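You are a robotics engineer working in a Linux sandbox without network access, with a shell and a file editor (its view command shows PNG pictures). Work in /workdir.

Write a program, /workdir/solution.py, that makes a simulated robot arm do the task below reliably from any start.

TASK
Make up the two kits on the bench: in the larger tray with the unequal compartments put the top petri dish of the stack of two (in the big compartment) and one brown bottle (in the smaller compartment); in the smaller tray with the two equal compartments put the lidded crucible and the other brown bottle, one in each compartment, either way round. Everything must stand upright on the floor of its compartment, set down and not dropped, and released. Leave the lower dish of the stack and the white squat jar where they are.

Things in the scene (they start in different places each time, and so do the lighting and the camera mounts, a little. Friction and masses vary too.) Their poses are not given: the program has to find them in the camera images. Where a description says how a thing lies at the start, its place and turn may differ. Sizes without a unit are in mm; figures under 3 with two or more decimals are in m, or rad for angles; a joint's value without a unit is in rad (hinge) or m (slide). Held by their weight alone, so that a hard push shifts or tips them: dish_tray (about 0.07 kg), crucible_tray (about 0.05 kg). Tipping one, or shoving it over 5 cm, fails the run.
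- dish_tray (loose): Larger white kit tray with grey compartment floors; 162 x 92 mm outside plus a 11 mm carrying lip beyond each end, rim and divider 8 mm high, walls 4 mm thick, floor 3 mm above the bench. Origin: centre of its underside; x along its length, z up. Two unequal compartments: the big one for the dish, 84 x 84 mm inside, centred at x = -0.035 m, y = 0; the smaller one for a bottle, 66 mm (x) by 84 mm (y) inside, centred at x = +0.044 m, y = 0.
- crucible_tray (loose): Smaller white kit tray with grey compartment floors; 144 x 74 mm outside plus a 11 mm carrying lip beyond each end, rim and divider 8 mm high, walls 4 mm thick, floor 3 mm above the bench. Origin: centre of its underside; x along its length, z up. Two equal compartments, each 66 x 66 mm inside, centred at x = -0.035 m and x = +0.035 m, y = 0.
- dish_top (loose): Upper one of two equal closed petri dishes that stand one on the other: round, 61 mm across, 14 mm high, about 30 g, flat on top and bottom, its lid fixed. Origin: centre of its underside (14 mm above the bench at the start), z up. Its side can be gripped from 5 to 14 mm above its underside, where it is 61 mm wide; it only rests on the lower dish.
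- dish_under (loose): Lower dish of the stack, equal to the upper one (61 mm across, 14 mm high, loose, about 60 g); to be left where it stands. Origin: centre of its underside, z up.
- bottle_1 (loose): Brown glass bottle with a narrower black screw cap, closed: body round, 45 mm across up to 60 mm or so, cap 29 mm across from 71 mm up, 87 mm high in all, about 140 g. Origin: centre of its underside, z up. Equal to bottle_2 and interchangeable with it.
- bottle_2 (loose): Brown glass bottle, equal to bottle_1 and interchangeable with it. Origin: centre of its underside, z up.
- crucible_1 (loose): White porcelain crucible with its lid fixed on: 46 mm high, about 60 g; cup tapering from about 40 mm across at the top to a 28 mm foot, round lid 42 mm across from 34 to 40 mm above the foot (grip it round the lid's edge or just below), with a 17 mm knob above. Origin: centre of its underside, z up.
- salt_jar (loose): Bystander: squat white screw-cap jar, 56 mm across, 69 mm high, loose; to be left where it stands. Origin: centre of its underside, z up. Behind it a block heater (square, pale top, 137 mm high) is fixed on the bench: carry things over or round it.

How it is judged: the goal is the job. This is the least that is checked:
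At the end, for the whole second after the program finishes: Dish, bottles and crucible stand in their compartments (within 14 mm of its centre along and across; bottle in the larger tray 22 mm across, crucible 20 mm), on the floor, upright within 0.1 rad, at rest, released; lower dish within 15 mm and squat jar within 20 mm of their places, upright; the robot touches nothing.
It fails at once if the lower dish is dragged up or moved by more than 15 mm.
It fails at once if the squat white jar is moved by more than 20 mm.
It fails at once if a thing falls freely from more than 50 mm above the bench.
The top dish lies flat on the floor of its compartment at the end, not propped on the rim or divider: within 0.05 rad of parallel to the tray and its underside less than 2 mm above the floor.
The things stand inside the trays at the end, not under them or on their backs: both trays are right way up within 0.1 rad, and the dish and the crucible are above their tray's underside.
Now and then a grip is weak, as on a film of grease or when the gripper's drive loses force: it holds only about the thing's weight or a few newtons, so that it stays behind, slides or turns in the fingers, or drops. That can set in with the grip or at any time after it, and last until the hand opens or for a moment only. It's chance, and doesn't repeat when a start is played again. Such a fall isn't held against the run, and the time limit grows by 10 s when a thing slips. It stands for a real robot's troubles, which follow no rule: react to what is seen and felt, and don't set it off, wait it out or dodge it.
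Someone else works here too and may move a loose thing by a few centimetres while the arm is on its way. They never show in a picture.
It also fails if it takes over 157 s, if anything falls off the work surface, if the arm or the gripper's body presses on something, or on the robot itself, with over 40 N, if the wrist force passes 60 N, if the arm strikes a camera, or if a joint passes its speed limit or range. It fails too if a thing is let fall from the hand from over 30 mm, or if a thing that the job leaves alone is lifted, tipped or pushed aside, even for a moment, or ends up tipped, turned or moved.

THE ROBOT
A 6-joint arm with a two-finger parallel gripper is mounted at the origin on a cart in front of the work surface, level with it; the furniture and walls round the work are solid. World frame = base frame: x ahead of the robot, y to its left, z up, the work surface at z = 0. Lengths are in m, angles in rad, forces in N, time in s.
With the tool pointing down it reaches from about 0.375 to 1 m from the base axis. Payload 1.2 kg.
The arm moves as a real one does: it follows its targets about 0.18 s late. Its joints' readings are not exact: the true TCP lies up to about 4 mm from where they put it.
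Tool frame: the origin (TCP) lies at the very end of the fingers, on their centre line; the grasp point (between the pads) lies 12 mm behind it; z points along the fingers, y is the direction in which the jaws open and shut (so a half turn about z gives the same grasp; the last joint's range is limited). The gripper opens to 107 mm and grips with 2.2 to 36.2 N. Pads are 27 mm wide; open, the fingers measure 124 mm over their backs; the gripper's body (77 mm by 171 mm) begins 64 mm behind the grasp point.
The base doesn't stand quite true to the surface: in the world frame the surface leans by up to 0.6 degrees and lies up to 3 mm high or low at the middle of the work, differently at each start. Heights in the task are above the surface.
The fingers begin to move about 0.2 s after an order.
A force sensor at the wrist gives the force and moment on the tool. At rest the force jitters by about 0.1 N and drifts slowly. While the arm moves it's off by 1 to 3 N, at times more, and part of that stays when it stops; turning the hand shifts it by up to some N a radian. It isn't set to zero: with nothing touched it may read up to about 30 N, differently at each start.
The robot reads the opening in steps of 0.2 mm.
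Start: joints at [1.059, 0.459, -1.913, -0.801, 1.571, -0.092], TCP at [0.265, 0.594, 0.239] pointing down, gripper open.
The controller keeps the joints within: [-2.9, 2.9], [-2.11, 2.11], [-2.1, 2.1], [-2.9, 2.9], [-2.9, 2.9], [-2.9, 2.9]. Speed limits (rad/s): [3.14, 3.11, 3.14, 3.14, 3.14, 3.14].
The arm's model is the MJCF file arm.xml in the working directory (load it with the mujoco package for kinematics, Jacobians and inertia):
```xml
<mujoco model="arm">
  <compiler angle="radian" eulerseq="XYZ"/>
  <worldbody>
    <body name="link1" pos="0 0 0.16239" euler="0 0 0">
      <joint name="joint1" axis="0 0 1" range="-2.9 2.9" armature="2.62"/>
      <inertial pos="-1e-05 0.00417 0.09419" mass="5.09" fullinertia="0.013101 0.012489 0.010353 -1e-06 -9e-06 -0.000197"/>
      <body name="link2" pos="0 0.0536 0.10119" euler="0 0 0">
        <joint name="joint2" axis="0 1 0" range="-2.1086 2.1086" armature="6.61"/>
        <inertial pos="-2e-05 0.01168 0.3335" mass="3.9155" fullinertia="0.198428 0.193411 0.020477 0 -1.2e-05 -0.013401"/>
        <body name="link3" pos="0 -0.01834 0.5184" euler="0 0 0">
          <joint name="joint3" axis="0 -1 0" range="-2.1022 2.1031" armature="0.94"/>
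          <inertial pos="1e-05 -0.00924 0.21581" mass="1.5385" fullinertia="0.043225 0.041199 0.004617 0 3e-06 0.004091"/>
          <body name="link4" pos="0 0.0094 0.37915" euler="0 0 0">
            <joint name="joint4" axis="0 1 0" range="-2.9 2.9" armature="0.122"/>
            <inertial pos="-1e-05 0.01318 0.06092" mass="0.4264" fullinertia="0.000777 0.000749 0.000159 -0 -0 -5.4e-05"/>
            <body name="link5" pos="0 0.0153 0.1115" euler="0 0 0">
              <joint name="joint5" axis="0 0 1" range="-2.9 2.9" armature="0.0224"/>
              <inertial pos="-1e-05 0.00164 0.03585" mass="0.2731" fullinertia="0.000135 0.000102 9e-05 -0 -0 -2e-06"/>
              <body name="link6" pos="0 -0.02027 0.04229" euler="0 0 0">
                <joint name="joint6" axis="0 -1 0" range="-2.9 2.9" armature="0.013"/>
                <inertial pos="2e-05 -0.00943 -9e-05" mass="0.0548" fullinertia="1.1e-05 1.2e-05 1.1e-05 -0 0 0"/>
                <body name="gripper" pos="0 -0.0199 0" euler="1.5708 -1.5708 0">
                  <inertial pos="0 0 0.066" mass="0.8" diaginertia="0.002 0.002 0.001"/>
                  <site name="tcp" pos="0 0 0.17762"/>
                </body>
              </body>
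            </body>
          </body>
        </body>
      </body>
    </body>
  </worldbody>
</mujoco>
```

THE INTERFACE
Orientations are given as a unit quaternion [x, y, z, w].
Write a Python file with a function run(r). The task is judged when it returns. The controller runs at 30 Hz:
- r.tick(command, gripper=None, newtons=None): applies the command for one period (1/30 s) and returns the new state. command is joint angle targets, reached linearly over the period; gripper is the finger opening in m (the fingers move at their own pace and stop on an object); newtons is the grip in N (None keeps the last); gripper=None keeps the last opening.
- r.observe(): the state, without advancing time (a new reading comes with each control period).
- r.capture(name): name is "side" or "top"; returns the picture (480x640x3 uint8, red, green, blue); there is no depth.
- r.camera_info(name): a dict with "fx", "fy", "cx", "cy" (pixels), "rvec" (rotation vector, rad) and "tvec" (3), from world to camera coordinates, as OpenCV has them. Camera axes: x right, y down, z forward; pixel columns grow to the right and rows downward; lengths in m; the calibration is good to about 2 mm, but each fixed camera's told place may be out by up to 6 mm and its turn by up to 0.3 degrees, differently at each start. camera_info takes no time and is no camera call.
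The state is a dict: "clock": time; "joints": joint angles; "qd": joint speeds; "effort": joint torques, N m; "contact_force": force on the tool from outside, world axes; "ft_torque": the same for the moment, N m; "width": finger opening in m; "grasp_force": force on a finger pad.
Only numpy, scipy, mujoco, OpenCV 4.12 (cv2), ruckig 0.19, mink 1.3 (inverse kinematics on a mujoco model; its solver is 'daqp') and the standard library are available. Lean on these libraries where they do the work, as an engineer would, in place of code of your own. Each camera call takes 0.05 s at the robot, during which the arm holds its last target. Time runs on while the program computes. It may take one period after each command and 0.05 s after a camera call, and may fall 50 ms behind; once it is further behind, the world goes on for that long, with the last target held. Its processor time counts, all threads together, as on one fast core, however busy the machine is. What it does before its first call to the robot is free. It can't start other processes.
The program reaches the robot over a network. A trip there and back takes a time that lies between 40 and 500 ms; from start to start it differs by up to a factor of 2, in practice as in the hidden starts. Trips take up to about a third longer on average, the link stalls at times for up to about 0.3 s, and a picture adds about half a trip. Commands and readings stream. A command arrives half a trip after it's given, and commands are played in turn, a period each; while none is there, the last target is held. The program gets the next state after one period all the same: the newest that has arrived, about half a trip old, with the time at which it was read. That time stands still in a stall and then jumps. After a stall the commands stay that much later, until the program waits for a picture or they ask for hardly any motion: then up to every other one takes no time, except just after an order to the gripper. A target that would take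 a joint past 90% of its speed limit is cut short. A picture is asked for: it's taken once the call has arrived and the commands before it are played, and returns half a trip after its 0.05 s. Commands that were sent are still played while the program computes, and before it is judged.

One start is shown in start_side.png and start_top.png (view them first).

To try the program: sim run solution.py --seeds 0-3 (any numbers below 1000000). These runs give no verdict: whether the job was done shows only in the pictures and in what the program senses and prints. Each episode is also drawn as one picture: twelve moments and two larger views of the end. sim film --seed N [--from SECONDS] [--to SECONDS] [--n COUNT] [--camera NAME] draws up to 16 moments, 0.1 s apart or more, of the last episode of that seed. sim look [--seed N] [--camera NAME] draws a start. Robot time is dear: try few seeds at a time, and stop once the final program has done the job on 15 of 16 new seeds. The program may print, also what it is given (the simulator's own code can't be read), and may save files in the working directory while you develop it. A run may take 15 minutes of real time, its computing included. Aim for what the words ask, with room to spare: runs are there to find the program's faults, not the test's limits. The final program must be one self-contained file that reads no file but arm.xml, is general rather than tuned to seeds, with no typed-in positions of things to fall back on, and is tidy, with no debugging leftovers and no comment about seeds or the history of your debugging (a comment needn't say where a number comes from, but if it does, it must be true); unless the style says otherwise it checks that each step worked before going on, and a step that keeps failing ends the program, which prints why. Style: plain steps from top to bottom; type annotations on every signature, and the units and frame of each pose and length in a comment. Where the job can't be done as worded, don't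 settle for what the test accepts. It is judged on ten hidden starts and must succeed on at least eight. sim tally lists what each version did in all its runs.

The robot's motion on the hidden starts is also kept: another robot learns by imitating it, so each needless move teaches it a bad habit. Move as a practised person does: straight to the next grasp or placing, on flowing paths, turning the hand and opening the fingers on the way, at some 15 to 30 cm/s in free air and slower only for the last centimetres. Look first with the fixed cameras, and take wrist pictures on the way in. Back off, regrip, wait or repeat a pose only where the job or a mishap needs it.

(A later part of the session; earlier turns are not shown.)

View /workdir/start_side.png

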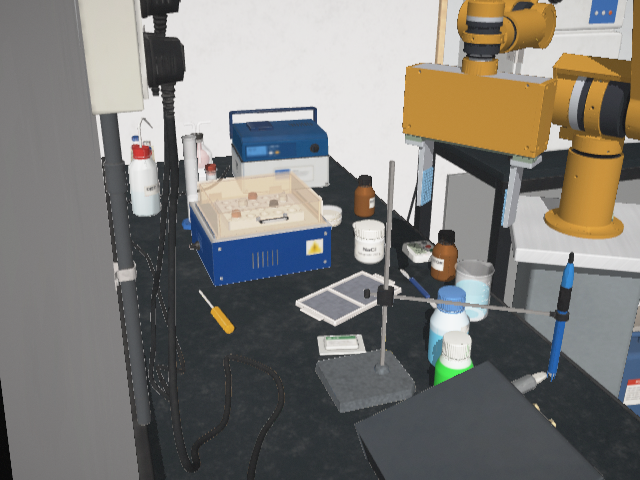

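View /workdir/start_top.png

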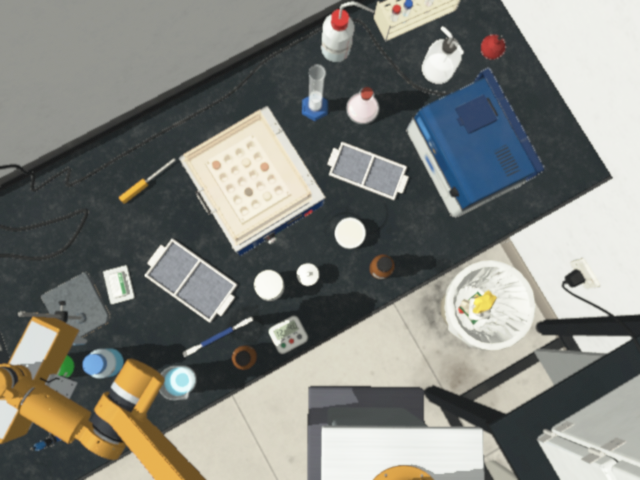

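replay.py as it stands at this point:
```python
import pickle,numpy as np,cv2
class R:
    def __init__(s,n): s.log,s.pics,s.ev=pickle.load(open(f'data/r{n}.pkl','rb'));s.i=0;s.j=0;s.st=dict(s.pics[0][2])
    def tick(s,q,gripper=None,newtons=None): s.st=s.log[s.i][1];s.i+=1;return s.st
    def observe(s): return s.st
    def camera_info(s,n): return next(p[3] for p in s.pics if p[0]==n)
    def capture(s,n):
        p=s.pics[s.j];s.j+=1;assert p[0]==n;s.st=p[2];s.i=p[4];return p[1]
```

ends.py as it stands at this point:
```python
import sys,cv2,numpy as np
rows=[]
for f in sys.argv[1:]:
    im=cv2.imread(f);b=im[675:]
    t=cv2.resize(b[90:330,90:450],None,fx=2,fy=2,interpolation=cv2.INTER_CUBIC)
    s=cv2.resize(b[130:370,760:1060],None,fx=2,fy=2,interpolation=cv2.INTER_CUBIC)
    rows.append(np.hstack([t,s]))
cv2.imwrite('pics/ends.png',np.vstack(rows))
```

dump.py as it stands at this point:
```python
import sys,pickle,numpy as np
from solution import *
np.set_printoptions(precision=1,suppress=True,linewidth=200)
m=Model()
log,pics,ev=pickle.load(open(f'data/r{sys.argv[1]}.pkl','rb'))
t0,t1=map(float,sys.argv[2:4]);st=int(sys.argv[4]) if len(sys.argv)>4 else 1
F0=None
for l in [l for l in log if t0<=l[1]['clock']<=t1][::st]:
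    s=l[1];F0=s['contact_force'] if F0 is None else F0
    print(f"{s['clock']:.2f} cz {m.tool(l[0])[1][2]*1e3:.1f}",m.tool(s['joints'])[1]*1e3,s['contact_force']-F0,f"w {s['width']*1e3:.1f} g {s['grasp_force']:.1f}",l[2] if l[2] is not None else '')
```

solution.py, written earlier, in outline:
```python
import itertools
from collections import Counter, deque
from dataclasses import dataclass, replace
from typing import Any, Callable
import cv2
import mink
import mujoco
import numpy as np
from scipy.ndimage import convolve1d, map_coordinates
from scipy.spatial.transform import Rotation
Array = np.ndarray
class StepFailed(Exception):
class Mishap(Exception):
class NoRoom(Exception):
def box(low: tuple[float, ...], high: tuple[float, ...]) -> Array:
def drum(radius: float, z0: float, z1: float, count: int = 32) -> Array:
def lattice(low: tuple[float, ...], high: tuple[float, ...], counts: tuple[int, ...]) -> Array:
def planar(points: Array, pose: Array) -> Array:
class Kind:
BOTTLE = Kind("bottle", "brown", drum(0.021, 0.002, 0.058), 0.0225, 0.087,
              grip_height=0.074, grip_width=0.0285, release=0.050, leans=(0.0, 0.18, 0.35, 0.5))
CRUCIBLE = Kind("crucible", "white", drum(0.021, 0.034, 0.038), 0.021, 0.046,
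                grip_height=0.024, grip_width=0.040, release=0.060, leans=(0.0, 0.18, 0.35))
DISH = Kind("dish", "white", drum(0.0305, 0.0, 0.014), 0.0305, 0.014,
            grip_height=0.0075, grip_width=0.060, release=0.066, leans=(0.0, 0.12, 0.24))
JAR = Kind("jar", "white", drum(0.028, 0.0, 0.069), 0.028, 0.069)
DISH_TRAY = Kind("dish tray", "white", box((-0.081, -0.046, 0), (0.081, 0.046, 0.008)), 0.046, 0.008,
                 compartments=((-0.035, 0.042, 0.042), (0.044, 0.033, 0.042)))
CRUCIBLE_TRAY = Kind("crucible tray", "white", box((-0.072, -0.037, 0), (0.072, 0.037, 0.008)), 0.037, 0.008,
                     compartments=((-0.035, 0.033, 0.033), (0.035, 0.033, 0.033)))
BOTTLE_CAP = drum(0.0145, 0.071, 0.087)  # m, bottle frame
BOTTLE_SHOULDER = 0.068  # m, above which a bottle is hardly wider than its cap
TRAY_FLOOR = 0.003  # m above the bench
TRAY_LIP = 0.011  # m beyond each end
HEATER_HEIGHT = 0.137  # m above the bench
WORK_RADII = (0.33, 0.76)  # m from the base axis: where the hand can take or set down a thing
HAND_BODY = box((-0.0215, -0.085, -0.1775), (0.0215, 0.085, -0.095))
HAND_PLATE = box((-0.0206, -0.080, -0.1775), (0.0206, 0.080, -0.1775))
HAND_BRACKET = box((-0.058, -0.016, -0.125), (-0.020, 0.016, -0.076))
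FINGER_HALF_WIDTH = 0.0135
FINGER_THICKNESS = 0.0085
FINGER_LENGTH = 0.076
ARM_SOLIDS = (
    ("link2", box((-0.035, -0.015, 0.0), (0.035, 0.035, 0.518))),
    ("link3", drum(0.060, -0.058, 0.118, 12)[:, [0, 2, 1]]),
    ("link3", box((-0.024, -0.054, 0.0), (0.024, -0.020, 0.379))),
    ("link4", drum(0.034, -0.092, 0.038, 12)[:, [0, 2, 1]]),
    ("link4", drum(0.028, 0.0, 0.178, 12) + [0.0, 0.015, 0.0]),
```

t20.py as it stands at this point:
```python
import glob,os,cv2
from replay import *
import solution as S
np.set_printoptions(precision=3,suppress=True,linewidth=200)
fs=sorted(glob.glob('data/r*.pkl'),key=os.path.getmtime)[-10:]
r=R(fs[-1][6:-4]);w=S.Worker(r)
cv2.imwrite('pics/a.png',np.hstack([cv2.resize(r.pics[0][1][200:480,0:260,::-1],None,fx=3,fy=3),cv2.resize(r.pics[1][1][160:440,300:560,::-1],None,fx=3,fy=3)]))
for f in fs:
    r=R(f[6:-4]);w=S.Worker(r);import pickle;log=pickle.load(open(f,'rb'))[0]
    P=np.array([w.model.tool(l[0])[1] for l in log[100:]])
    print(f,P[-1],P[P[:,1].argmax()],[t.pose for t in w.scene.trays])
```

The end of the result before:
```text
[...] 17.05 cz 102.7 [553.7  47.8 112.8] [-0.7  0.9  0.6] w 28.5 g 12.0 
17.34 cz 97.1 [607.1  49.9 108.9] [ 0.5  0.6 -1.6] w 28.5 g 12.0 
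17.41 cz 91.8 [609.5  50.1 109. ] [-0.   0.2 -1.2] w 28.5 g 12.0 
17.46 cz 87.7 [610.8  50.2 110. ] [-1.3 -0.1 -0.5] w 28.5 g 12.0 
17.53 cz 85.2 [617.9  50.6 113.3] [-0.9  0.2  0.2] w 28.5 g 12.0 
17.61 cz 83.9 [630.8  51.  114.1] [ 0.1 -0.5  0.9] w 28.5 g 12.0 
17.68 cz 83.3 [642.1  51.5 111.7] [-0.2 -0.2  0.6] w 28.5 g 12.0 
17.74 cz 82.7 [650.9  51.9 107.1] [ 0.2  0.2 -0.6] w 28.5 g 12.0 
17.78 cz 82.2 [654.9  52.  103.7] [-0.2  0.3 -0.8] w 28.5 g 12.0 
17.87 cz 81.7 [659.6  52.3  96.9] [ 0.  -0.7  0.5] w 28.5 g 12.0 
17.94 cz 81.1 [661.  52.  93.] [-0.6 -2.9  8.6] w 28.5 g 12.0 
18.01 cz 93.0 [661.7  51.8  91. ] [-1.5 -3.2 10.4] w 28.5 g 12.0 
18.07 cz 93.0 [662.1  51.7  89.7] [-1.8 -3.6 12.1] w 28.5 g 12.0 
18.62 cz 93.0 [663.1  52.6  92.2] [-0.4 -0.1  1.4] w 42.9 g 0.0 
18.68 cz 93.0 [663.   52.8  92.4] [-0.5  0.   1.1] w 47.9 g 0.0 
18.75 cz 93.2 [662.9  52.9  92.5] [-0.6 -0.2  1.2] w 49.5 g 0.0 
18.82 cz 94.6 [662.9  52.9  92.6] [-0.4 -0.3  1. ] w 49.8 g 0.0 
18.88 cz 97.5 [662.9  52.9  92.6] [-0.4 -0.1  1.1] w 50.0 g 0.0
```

```bash
cd /workdir && cat > t22.py <<'E'
from replay import *
import solution as S
r=R('0.20760');o=[]
for p in r.pics:
    print(p[0],round(p[2]['clock'],1))
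tops=[p for p in r.pics if p[0]=='top']
for p in tops[:15]:
    im=cv2.resize(p[1][130:250,340:480],None,fx=3,fy=3,interpolation=cv2.INTER_CUBIC);im=(255*(im/255.)**.7).astype('u1');cv2.putText(im,f"{p[2]['clock']:.1f}",(5,20),0,.7,(255,255,0),2);o.append(im)
while len(o)%4:o.append(o[0]*0)
cv2.imwrite('pics/a.png',np.vstack([np.hstack(o[i:i+4]) for i in range(0,len(o),4)])[...,::-1])
E
python t22.py|xargs; sim film --seed 38 --from 16.9 --to 19.2 --n 6 --camera side
```

View /workdir/pics/a.png

```text
top 0.2 side 0.4 top 4.3 top 6.0 side 6.2 top 8.2 top 11.0 top 13.0 top 14.9 side 15.1 top 16.4 top 18.6 top 20.1 top 22.1 top 24.9 top 26.2 top 27.0 top 27.8 top 28.6 top 29.4
picture: /workdir/pics/part_2_38.png
```

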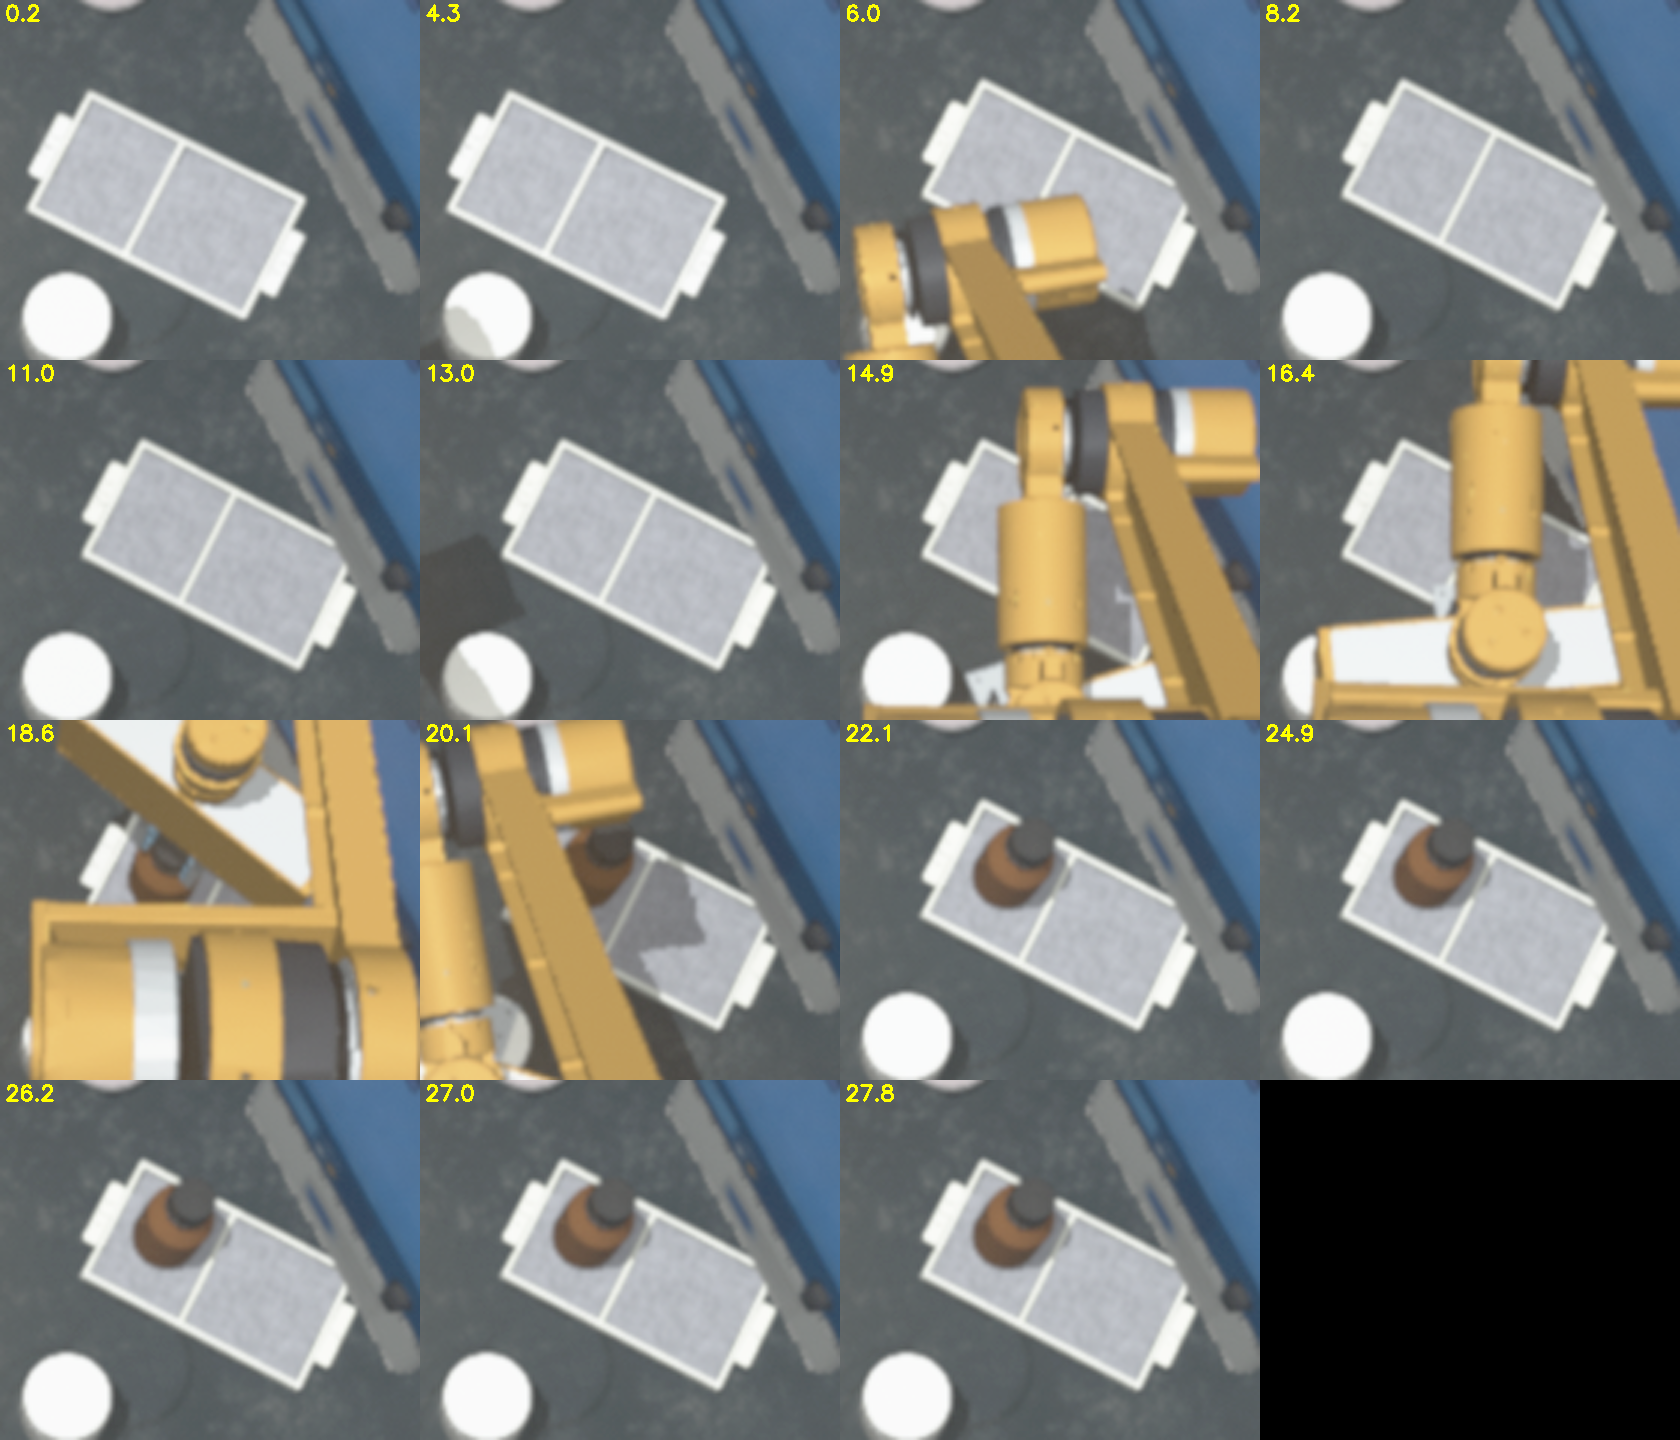

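```bash
cd /workdir && cat > t23.py <<'E'
from replay import *
import solution as S
from scipy.spatial.transform import Rotation as Ro
np.set_printoptions(precision=4,suppress=True)
r=R('0.20760');w=S.Worker(r);sc=w.scene;cam=sc.top
tops=[p for p in r.pics if p[0]=='top']
for k in (0,3,4,5):
    pic=S.Picture(cam,tops[k][1],np.zeros((480,640),bool));t=sc.dish_tray
    if k: t=sc.find_again(pic,t)
    t,q=S.fit(pic,t);pts=t.solid();c=t.mark.copy()
    for it in range(8):
        ol=cam.outline(pts);ol=ol[(np.abs(t.local(ol.points)[:,1])>.028)]
        f,off=pic.edges(ol,'white',2.)
        mot=[np.eye(3)[0],np.eye(3)[1]]+[np.cross(a,f.points-c) for a in np.eye(3)]
        st,wt=S.robust_step(cam.slopes(f,mot),off,np.diag(np.array([.005,.005,.1,.1,.05])**-2.))
        pts=Ro.from_rotvec(st[2:]).apply(pts-c)+c+[*st[:2],0];c+=[*st[:2],0]
    n=pts[1]-pts[0];print(k,q,n/np.linalg.norm(n),np.median(abs(off)))
sides=[p for p in r.pics if p[0]=='side']
cv2.imwrite('pics/a.png',np.hstack([cv2.resize(p[1][130:260,220:380],None,fx=4,fy=4,interpolation=cv2.INTER_CUBIC) for p in sides])[...,::-1])
E
python t23.py
```

View /workdir/pics/a.png

```text
0 0.9970540035586537 [-0.0294  0.025   0.9993] 0.07777081429958344
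3 0.7909455883501983 [ 0.0534 -0.1255  0.9906] 0.08000768721103668
4 0.7909447940645813 [ 0.0542 -0.1269  0.9904] 0.08681966736912727
5 0.790945305432088 [ 0.0542 -0.1254  0.9906] 0.07440385594964027
```

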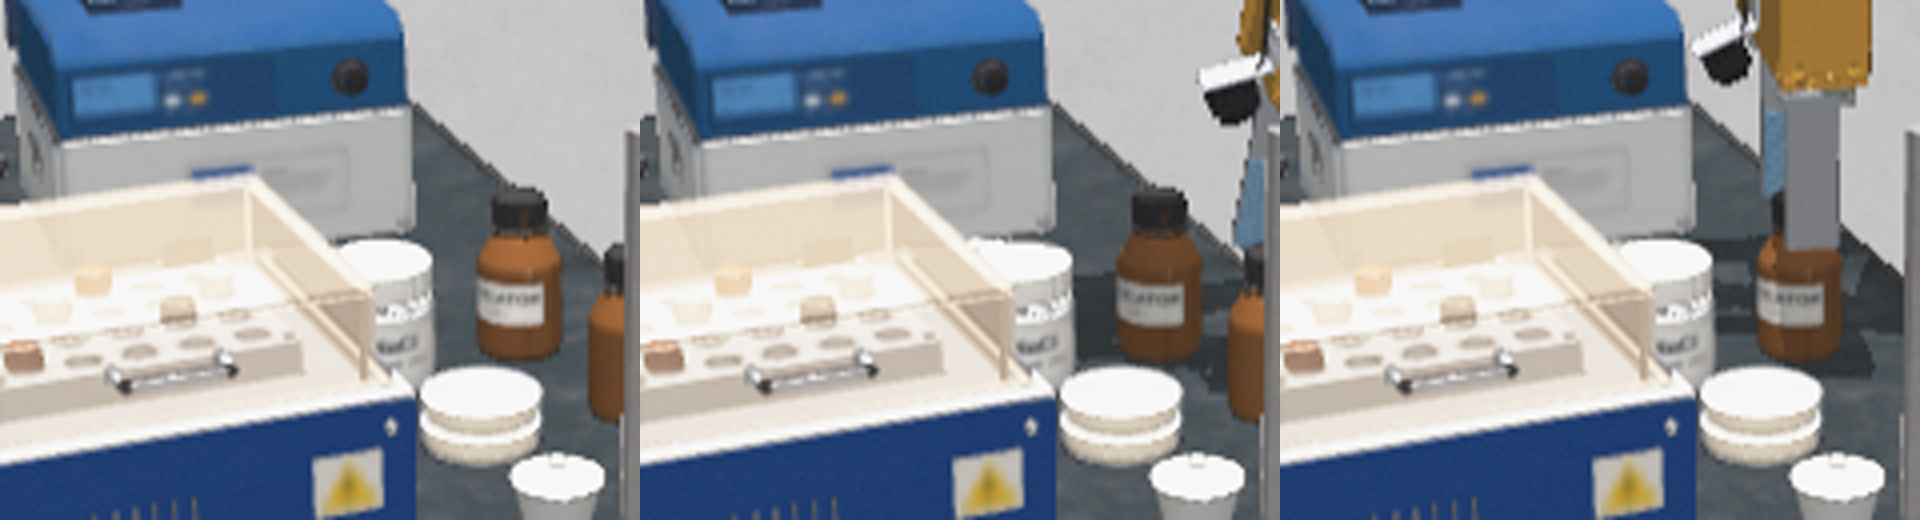

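```bash
cd /workdir && sim run solution.py --seeds 42-45 | tee out.txt; python ends.py $(grep -o '/workdir/pics/film[^ ]*' out.txt)
```

View /workdir/pics/ends.png

```text
seed 42: ran (37.68 s, 0.47 s of it while the program computed)
  peaks (forces smoothed over 0.04 s; joint_speed as a share of its limit): {'wrist_N': 11.02, 'joint_speed': 0.51}
  printed:
    the bottle slipped
    both kits are made up
seed 43: ran (41.09 s, 0.41 s of it while the program computed)
  peaks (forces smoothed over 0.04 s; joint_speed as a share of its limit): {'wrist_N': 9.88, 'joint_speed': 0.5}
  printed:
    the dish slipped
    both kits are made up
seed 44: ran (36.72 s, 0.4 s of it while the program computed)
  peaks (forces smoothed over 0.04 s; joint_speed as a share of its limit): {'wrist_N': 9.05, 'joint_speed': 0.49}
  printed:
    both kits are made up
seed 45: ran (44.21 s, 0.37 s of it while the program computed)
  peaks (forces smoothed over 0.04 s; joint_speed as a share of its limit): {'wrist_N': 8.59, 'joint_speed': 0.5}
  printed:
    the dish slipped
    both kits are made up
seed 42 drawn, picture: /workdir/pics/film_63_42.png
seed 43 drawn, picture: /workdir/pics/film_63_43.png
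seed 44 drawn, picture: /workdir/pics/film_63_44.png
seed 45 drawn, picture: /workdir/pics/film_63_45.png
4 run
```

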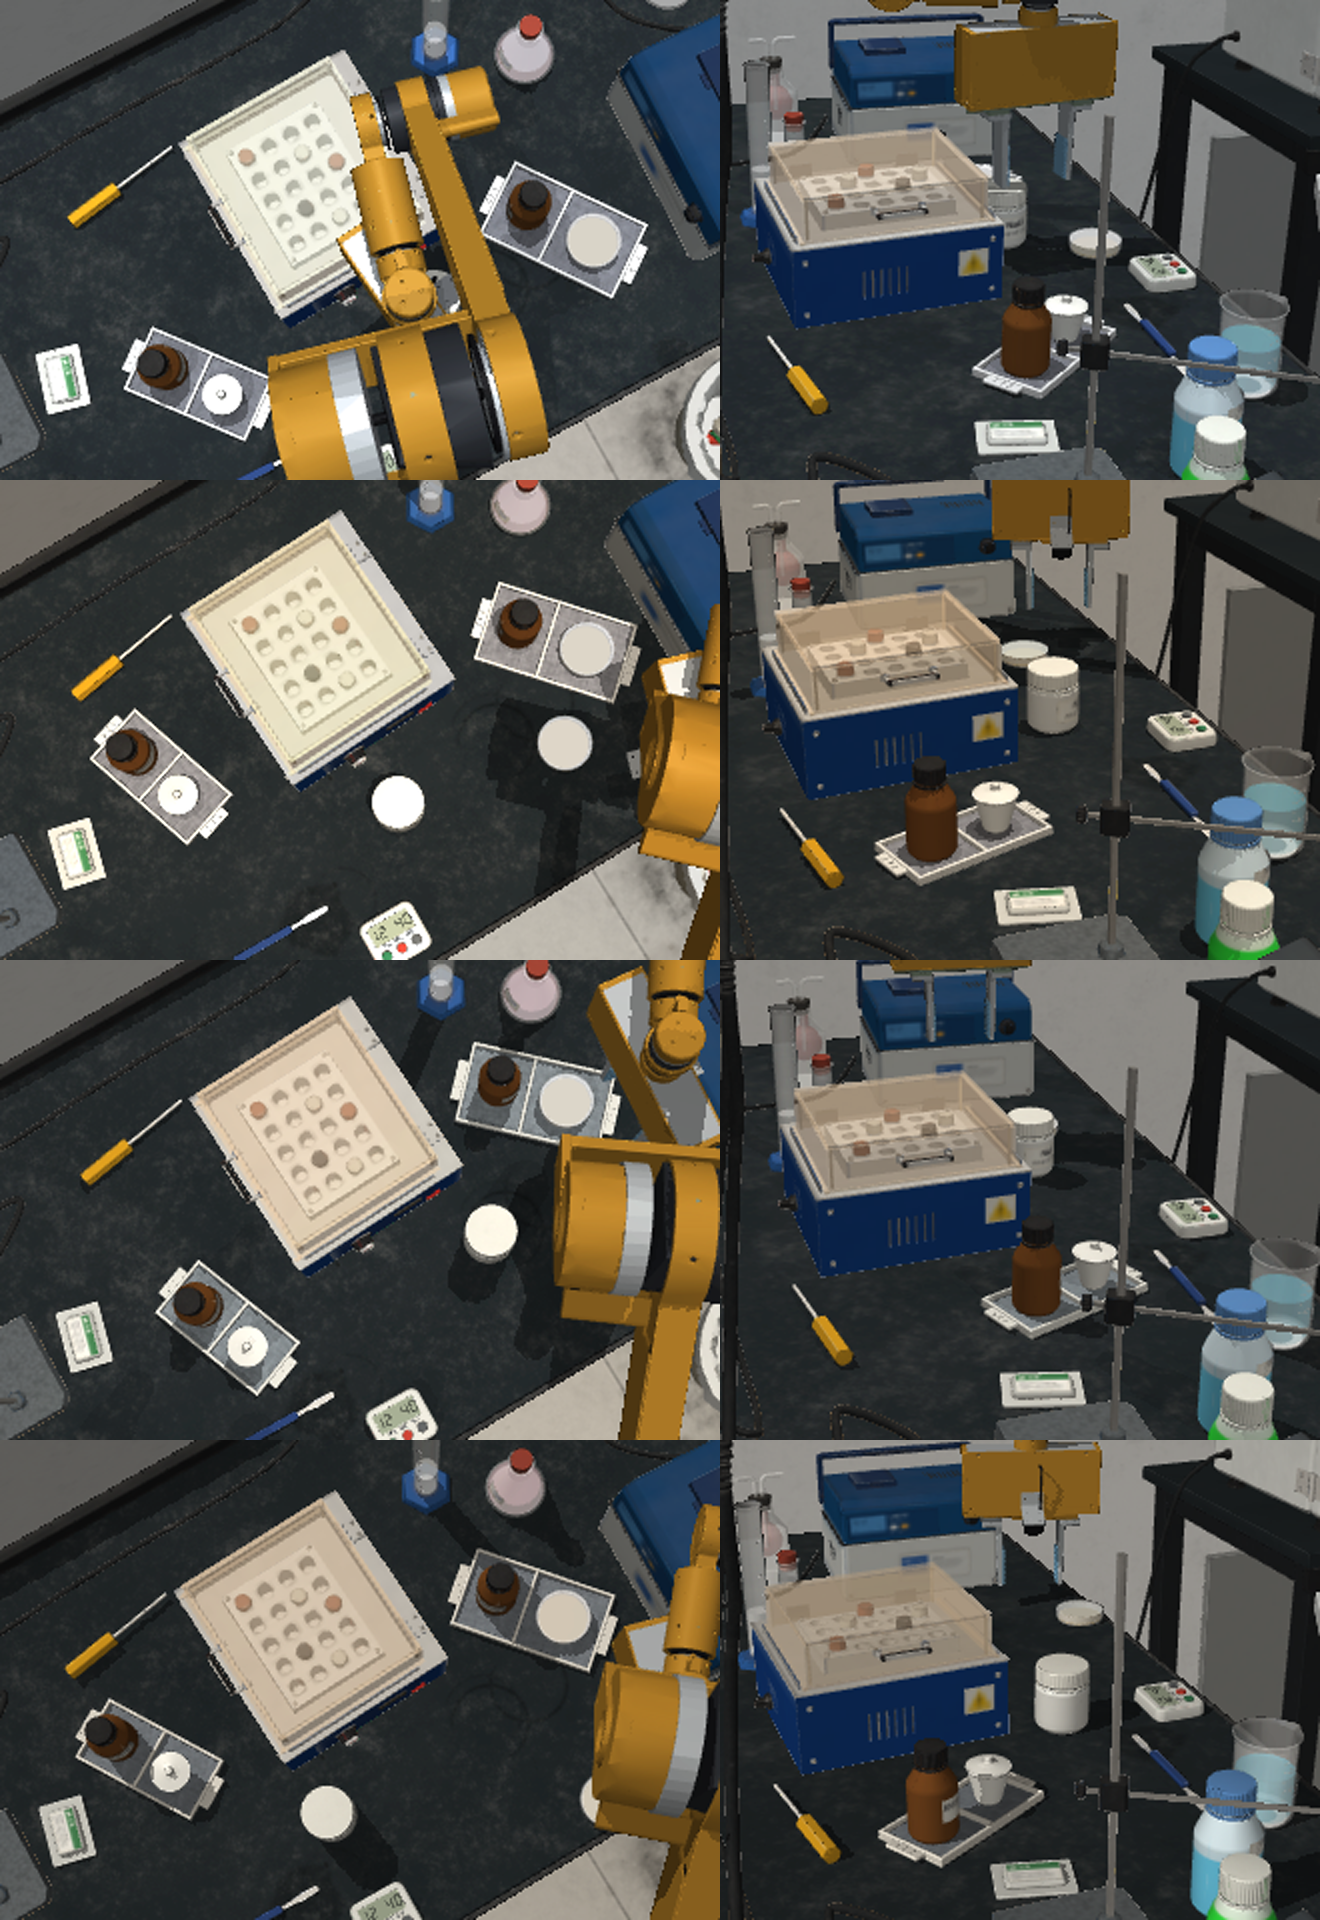

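```bash
cd /workdir && python - <<'E'
import cv2,numpy as np,pickle,glob,os
im=cv2.imread('pics/film_63_45.png')[675:]
g=lambda a:(255*(a/255.)**.6).astype('u1')
cv2.imwrite('pics/a.png',np.hstack([g(cv2.resize(im[205:285,120:215],None,fx=8,fy=8,interpolation=cv2.INTER_CUBIC)),g(cv2.resize(im[270:350,830:930],None,fx=8,fy=8,interpolation=cv2.INTER_CUBIC))]))
for f in sorted(glob.glob('data/r*.pkl'),key=os.path.getmtime):
    log,p,ev=pickle.load(open(f,'rb'))
    print(f,[(round(t,1),m[:22]) for t,m in ev if 'slip' in m or 'weak' in m],[m.split()[-3] for t,m in ev if m.startswith('picked dish')])
E
sim film --seed 45 --from 27 --to 39 --n 16 --camera side; sim tally
```

View /workdir/pics/a.png

```text
data/r0.20431.pkl [] ['3.4']
data/r0.21035.pkl [] ['1.9']
data/r0.20558.pkl [] ['1.3']
data/r0.20751.pkl [] ['0.4']
data/r0.17705.pkl [] ['0.5']
data/r0.18388.pkl [] ['1.1']
data/r0.20668.pkl [] ['0.6']
data/r0.20997.pkl [] ['0.8']
data/r0.21520.pkl [] ['1.2']
data/r0.19393.pkl [] ['0.5']
data/r0.21710.pkl [] ['0.8']
data/r0.20369.pkl [] ['1.2']
data/r0.19608.pkl [] ['1.5']
data/r0.21672.pkl [] ['1.6']
data/r0.21401.pkl [] ['0.4']
data/r0.20138.pkl [] ['1.1']
data/r0.18039.pkl [] ['2.8']
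data/r0.21752.pkl [] ['1.3']
data/r0.21010.pkl [] ['1.4']
data/r0.20927.pkl [(29.6, 'the dish slipped'), (34.2, 'the dish slipped')] ['0.9', '0.8', '0.9']
data/r0.18741.pkl [] ['0.8']
data/r0.17790.pkl [] ['0.4']
data/r0.16359.pkl [] ['0.8']
data/r0.19384.pkl [(17.4, 'the bottle slipped')] ['0.7']
data/r0.20760.pkl [] []
picture: /workdir/pics/part_3_45.png
version 1, grab.py: 8 runs, on seeds 0-7; peak wrist force 0 N, highest fall 0 mm, largest shift of a thing to be left alone 0 mm
version 2, explore.py: 2 runs, on seeds 1-2; peak wrist force 61 N, highest fall 0 mm, largest shift of a thing to be left alone 0 mm
version 3, explore2.py: 3 runs, on seeds 2-4; peak wrist force 1 N, highest fall 0 mm, largest shift of a thing to be left alone 0 mm
version 4, dev.py: 2 runs, on seeds 0-1; peak wrist force 14 N, highest fall 0 mm, largest shift of a thing to be left alone 0 mm
version 5, dev.py: 28 runs, on seeds 2-23; peak wrist force 26 N, highest fall 0 mm, largest shift of a thing to be left alone 0 mm
version 6, drop.py: 3 runs, on seeds 24-26; peak wrist force 30 N, highest fall 26 mm, largest shift of a thing to be left alone 0 mm
version 7, solution.py as it stands: 16 runs, on seeds 30-45; peak wrist force 17 N, highest fall 0 mm, largest shift of a thing to be left alone 0 mm
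version 8, dev.py: 1 runs, on seeds 38; peak wrist force 15 N, highest fall 0 mm, largest shift of a thing to be left alone 0 mm
```

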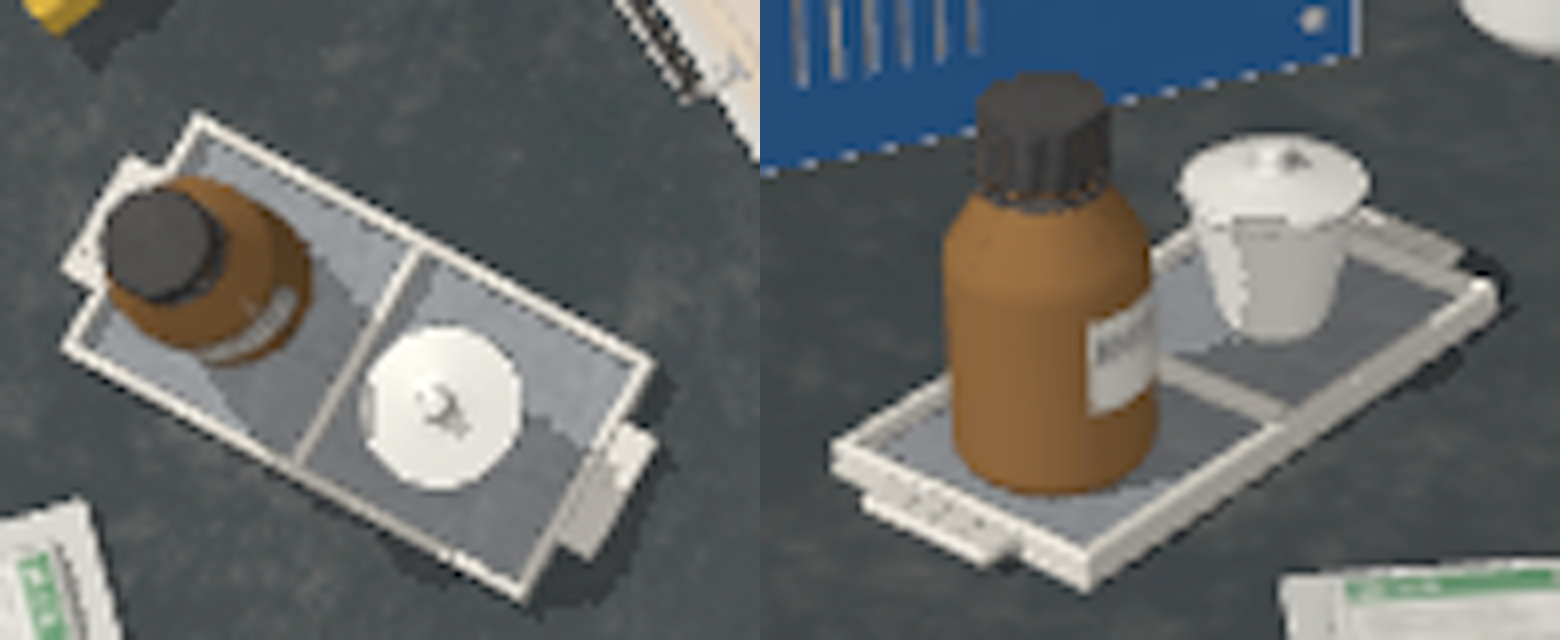

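```bash
cd /workdir && python - <<'E'
import pickle,glob,os
for f in sorted(glob.glob('data/r*.pkl'),key=os.path.getmtime)[-12:]:
    log,p,ev=pickle.load(open(f,'rb'))
    print(f,[(round(t,1),m) for t,m in ev if m.startswith('picked dish')],[m[:18] for t,m in ev if 'down' in m][-1:])
E
python dump.py 0.20927 28.3 29.8 2; python dump.py 0.20927 33.0 34.3 2;  python dump.py 0.19384 16.2 17.5 2
```

View /workdir/pics/part_3_45.png

```text
data/r0.21672.pkl [(28.6, 'picked dish [0.4618 0.218  0.0244 1.0111 0.12  ] w 0.0599 cost 1.6 open 0.104')] ['  down dz mm 0.9 p']
data/r0.21401.pkl [(27.8, 'picked dish [0.4156 0.2764 0.026  0.2069 0.    ] w 0.0601 cost 0.4 open 0.104')] ['  down dz mm -0.5 ']
data/r0.20138.pkl [(29.3, 'picked dish [ 0.4544 -0.0098  0.0278  0.1685  0.12  ] w 0.0601 cost 1.1 open 0.104')] ['  down dz mm -0.2 ']
data/r0.18039.pkl [(30.1, 'picked dish [ 0.4505  0.2774  0.0248  3.2117 -0.24  ] w 0.0601 cost 2.8 open 0.104')] ['  down dz mm 1.2 p']
data/r0.21752.pkl [(29.3, 'picked dish [0.3874 0.161  0.0257 2.1029 0.12  ] w 0.0599 cost 1.3 open 0.104')] ['  down dz mm 0.4 p']
data/r0.21010.pkl [(30.9, 'picked dish [0.5238 0.0838 0.0211 1.8687 0.12  ] w 0.0601 cost 1.4 open 0.104')] ['  down dz mm 0.1 p']
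data/r0.20927.pkl [(29.1, 'picked dish [ 0.5204  0.0927  0.0249 -0.0138  0.    ] w 0.0599 cost 0.9 open 0.104'), (33.6, 'picked dish [0.52   0.0848 0.0248 0.1616 0.    ] w 0.0599 cost 0.8 open 0.104'), (39.4, 'picked dish [0.5199 0.0851 0.0248 0.3522 0.    ] w 0.0599 cost 0.9 open 0.104')] ['  down dz mm -0.1 ']
data/r0.18741.pkl [(25.9, 'picked dish [0.5328 0.083  0.0262 1.2945 0.    ] w 0.0601 cost 0.8 open 0.104')] ['  down dz mm 0.2 p']
data/r0.17790.pkl [(28.3, 'picked dish [0.4365 0.1684 0.0264 0.1782 0.    ] w 0.0601 cost 0.4 open 0.104')] ['  down dz mm -0.2 ']
data/r0.16359.pkl [(30.0, 'picked dish [ 0.4727  0.0711  0.0273 -0.0406  0.12  ] w 0.0601 cost 0.8 open 0.104')] ['  down dz mm 0.7 p']
data/r0.19384.pkl [(33.8, 'picked dish [ 0.5561  0.0996  0.023  -1.5328  0.    ] w 0.0601 cost 0.7 open 0.104')] ['  down dz mm -0.5 ']
data/r0.20760.pkl [] ['  down dz mm 1.0 p']
28.32 cz 25.1 [527.   88.9  47.3] [0. 0. 0.] w 103.4 g 0.0 
28.38 cz 24.9 [523.7  91.3  40.7] [-0.1 -0.2 -0.5] w 103.9 g 0.0 
28.45 cz 24.9 [521.8  92.3  35.2] [ 0.3  0.5 -0.2] w 104.0 g 0.0 0.0
28.51 cz 24.9 [521.1  92.5  31.5] [-0.   0.4 -0.6] w 104.0 g 0.0 
28.58 cz 24.9 [520.7  92.4  28.3] [ 0.4  0.  -0.8] w 104.0 g 0.0 
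28.94 cz 24.9 [520.6  92.4  25.5] [-0.1  0.3 -0.3] w 79.6 g 0.0 
28.99 cz 24.9 [520.6  92.5  25.4] [ 0.1  0.  -0.4] w 69.3 g 0.0 
29.07 cz 24.9 [520.5  92.5  25.2] [-0.1 -0.1  1.5] w 59.9 g 12.0 
29.13 cz 25.0 [520.5  92.5  25.2] [-0.  -0.3  1.4] w 59.9 g 12.0 
29.21 cz 26.0 [520.5  92.5  25.2] [ 0.3 -0.3  2.1] w 59.9 g 12.0 
29.26 cz 28.6 [520.5  92.5  25.2] [ 0.   0.3 -0.7] w 59.9 g 12.0 
29.33 cz 33.9 [520.5  92.6  25. ] [ 0.1  0.1 -0. ] w 60.4 g 2.1 
29.38 cz 42.2 [520.4  92.6  24.9] [ 0.1 -0.1 -0.3] w 60.4 g 1.9 
29.45 cz 52.9 [520.4  92.6  24.9] [ 0.1 -0.2 -0.4] w 60.4 g 1.9 
29.54 cz 65.1 [520.2  92.7  25.7] [-0.   0.  -1.1] w 60.4 g 1.9 
29.61 cz 76.9 [520.   93.1  28.7] [-0.3  0.3 -1.4] w 60.1 g 1.8 
29.67 cz 82.1 [519.7  94.2  33.6] [ 0.4 -0.8 -1.6] w 39.7 g 0.0 
29.74 cz 82.1 [519.3  97.5  42.9] [ 0.6 -1.3 -0.5] w 11.0 g 0.0 
29.79 cz 82.1 [518.9 101.2  50.7] [ 0.6 -1.2 -1. ] w 3.9 g 0.0 
33.00 cz 24.8 [518.8  85.9  35.7] [0. 0. 0.] w 104.0 g 0.0 0.0
33.08 cz 24.8 [519.   85.6  30.2] [ 0.1 -0.3  1.1] w 104.0 g 0.0 
33.14 cz 24.8 [519.3  85.5  27.5] [-0.4 -0.5  1.2] w 104.0 g 0.0 
33.49 cz 24.8 [520.2  85.   25.4] [-0.3 -0.6  1.3] w 81.2 g 0.0 
33.56 cz 24.8 [520.1  84.9  25.2] [-0.4 -0.4  1.1] w 67.5 g 0.0 
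33.62 cz 24.8 [520.1  84.9  25.2] [-0.2 -0.1  3.1] w 59.9 g 12.0 
33.68 cz 25.0 [520.1  84.9  25.2] [-0.6 -0.3  3.1] w 59.9 g 12.0 
33.76 cz 25.9 [520.1  84.9  25.1] [-0.3 -0.4  1.4] w 59.9 g 12.0 
33.82 cz 28.6 [520.1  84.8  25. ] [-0.1 -0.3  1.6] w 60.4 g 1.6 
33.89 cz 33.9 [520.   84.8  24.9] [-0.2 -0.5  1.4] w 60.6 g 1.0 
33.96 cz 42.1 [520.   84.8  24.8] [-0.3 -0.5  1.5] w 60.6 g 1.0 
34.02 cz 52.8 [520.   84.8  24.9] [-0.3 -0.5  1. ] w 60.6 g 1.0 
34.07 cz 64.9 [519.9  84.7  25.3] [-0.4 -0.8  0.7] w 60.6 g 1.0 
34.16 cz 76.7 [519.7  84.9  29.2] [-0.8 -1.   1.1] w 60.1 g 0.9 
34.23 cz 82.0 [519.2  86.   34.9] [ 0.2 -0.8  0.2] w 36.2 g 0.0 
34.28 cz 82.0 [518.2  88.4  41.9] [-0.5 -0.3  0.7] w 13.3 g 0.0 
16.69 cz 75.3 [511.1  11.7  75.5] [0. 0. 0.] w 29.1 g 0.0 
16.77 cz 75.4 [511.1  11.7  75.5] [0.1 0.2 1. ] w 28.5 g 12.0 
16.82 cz 75.8 [511.1  11.7  75.5] [-0.1  0.2  1. ] w 28.5 g 12.0 
16.90 cz 77.4 [511.1  11.7  75.5] [-0.2  0.1  0.5] w 28.5 g 12.0 
16.97 cz 81.2 [511.1  11.6  75.4] [-0.1 -0.   1.3] w 28.5 g 12.0 
17.02 cz 87.3 [511.1  11.6  75.4] [-0.1 -0.1  1.1] w 28.5 g 12.0 
17.08 cz 94.7 [511.1  11.6  75.4] [-0.1 -0.   1.1] w 28.5 g 12.0 
17.12 cz 101.7 [511.1  11.6  75.4] [-0.1 -0.1  1. ] w 28.5 g 12.0 
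17.23 cz 106.7 [510.7  11.6  76.5] [-0.5 -0.3 -1.5] w 28.5 g 12.0 
17.29 cz 109.3 [510.3  11.7  79. ] [-0.5 -0.4 -2.1] w 28.5 g 12.0 
17.36 cz 110.2 [510.5  11.7  84.1] [ 0.1  0.4 -2.4] w 28.2 g 12.0 
17.42 cz 110.3 [511.8  11.8  90.3] [-0.6  0.3 -0.9] w 17.4 g 0.0 
17.47 cz 110.3 [514.5  12.4  95.8] [-1.3 -0.8 -0.3] w 6.0 g 0.0
```

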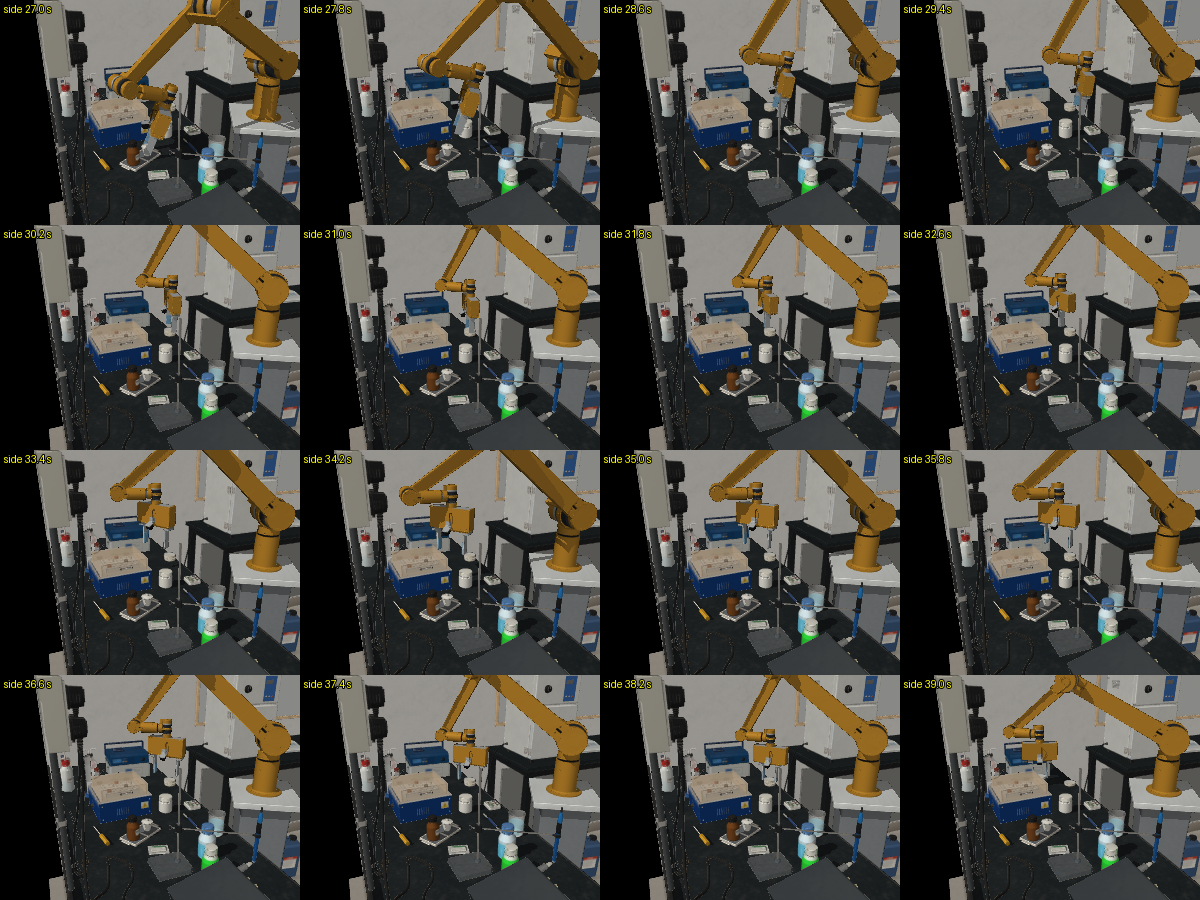

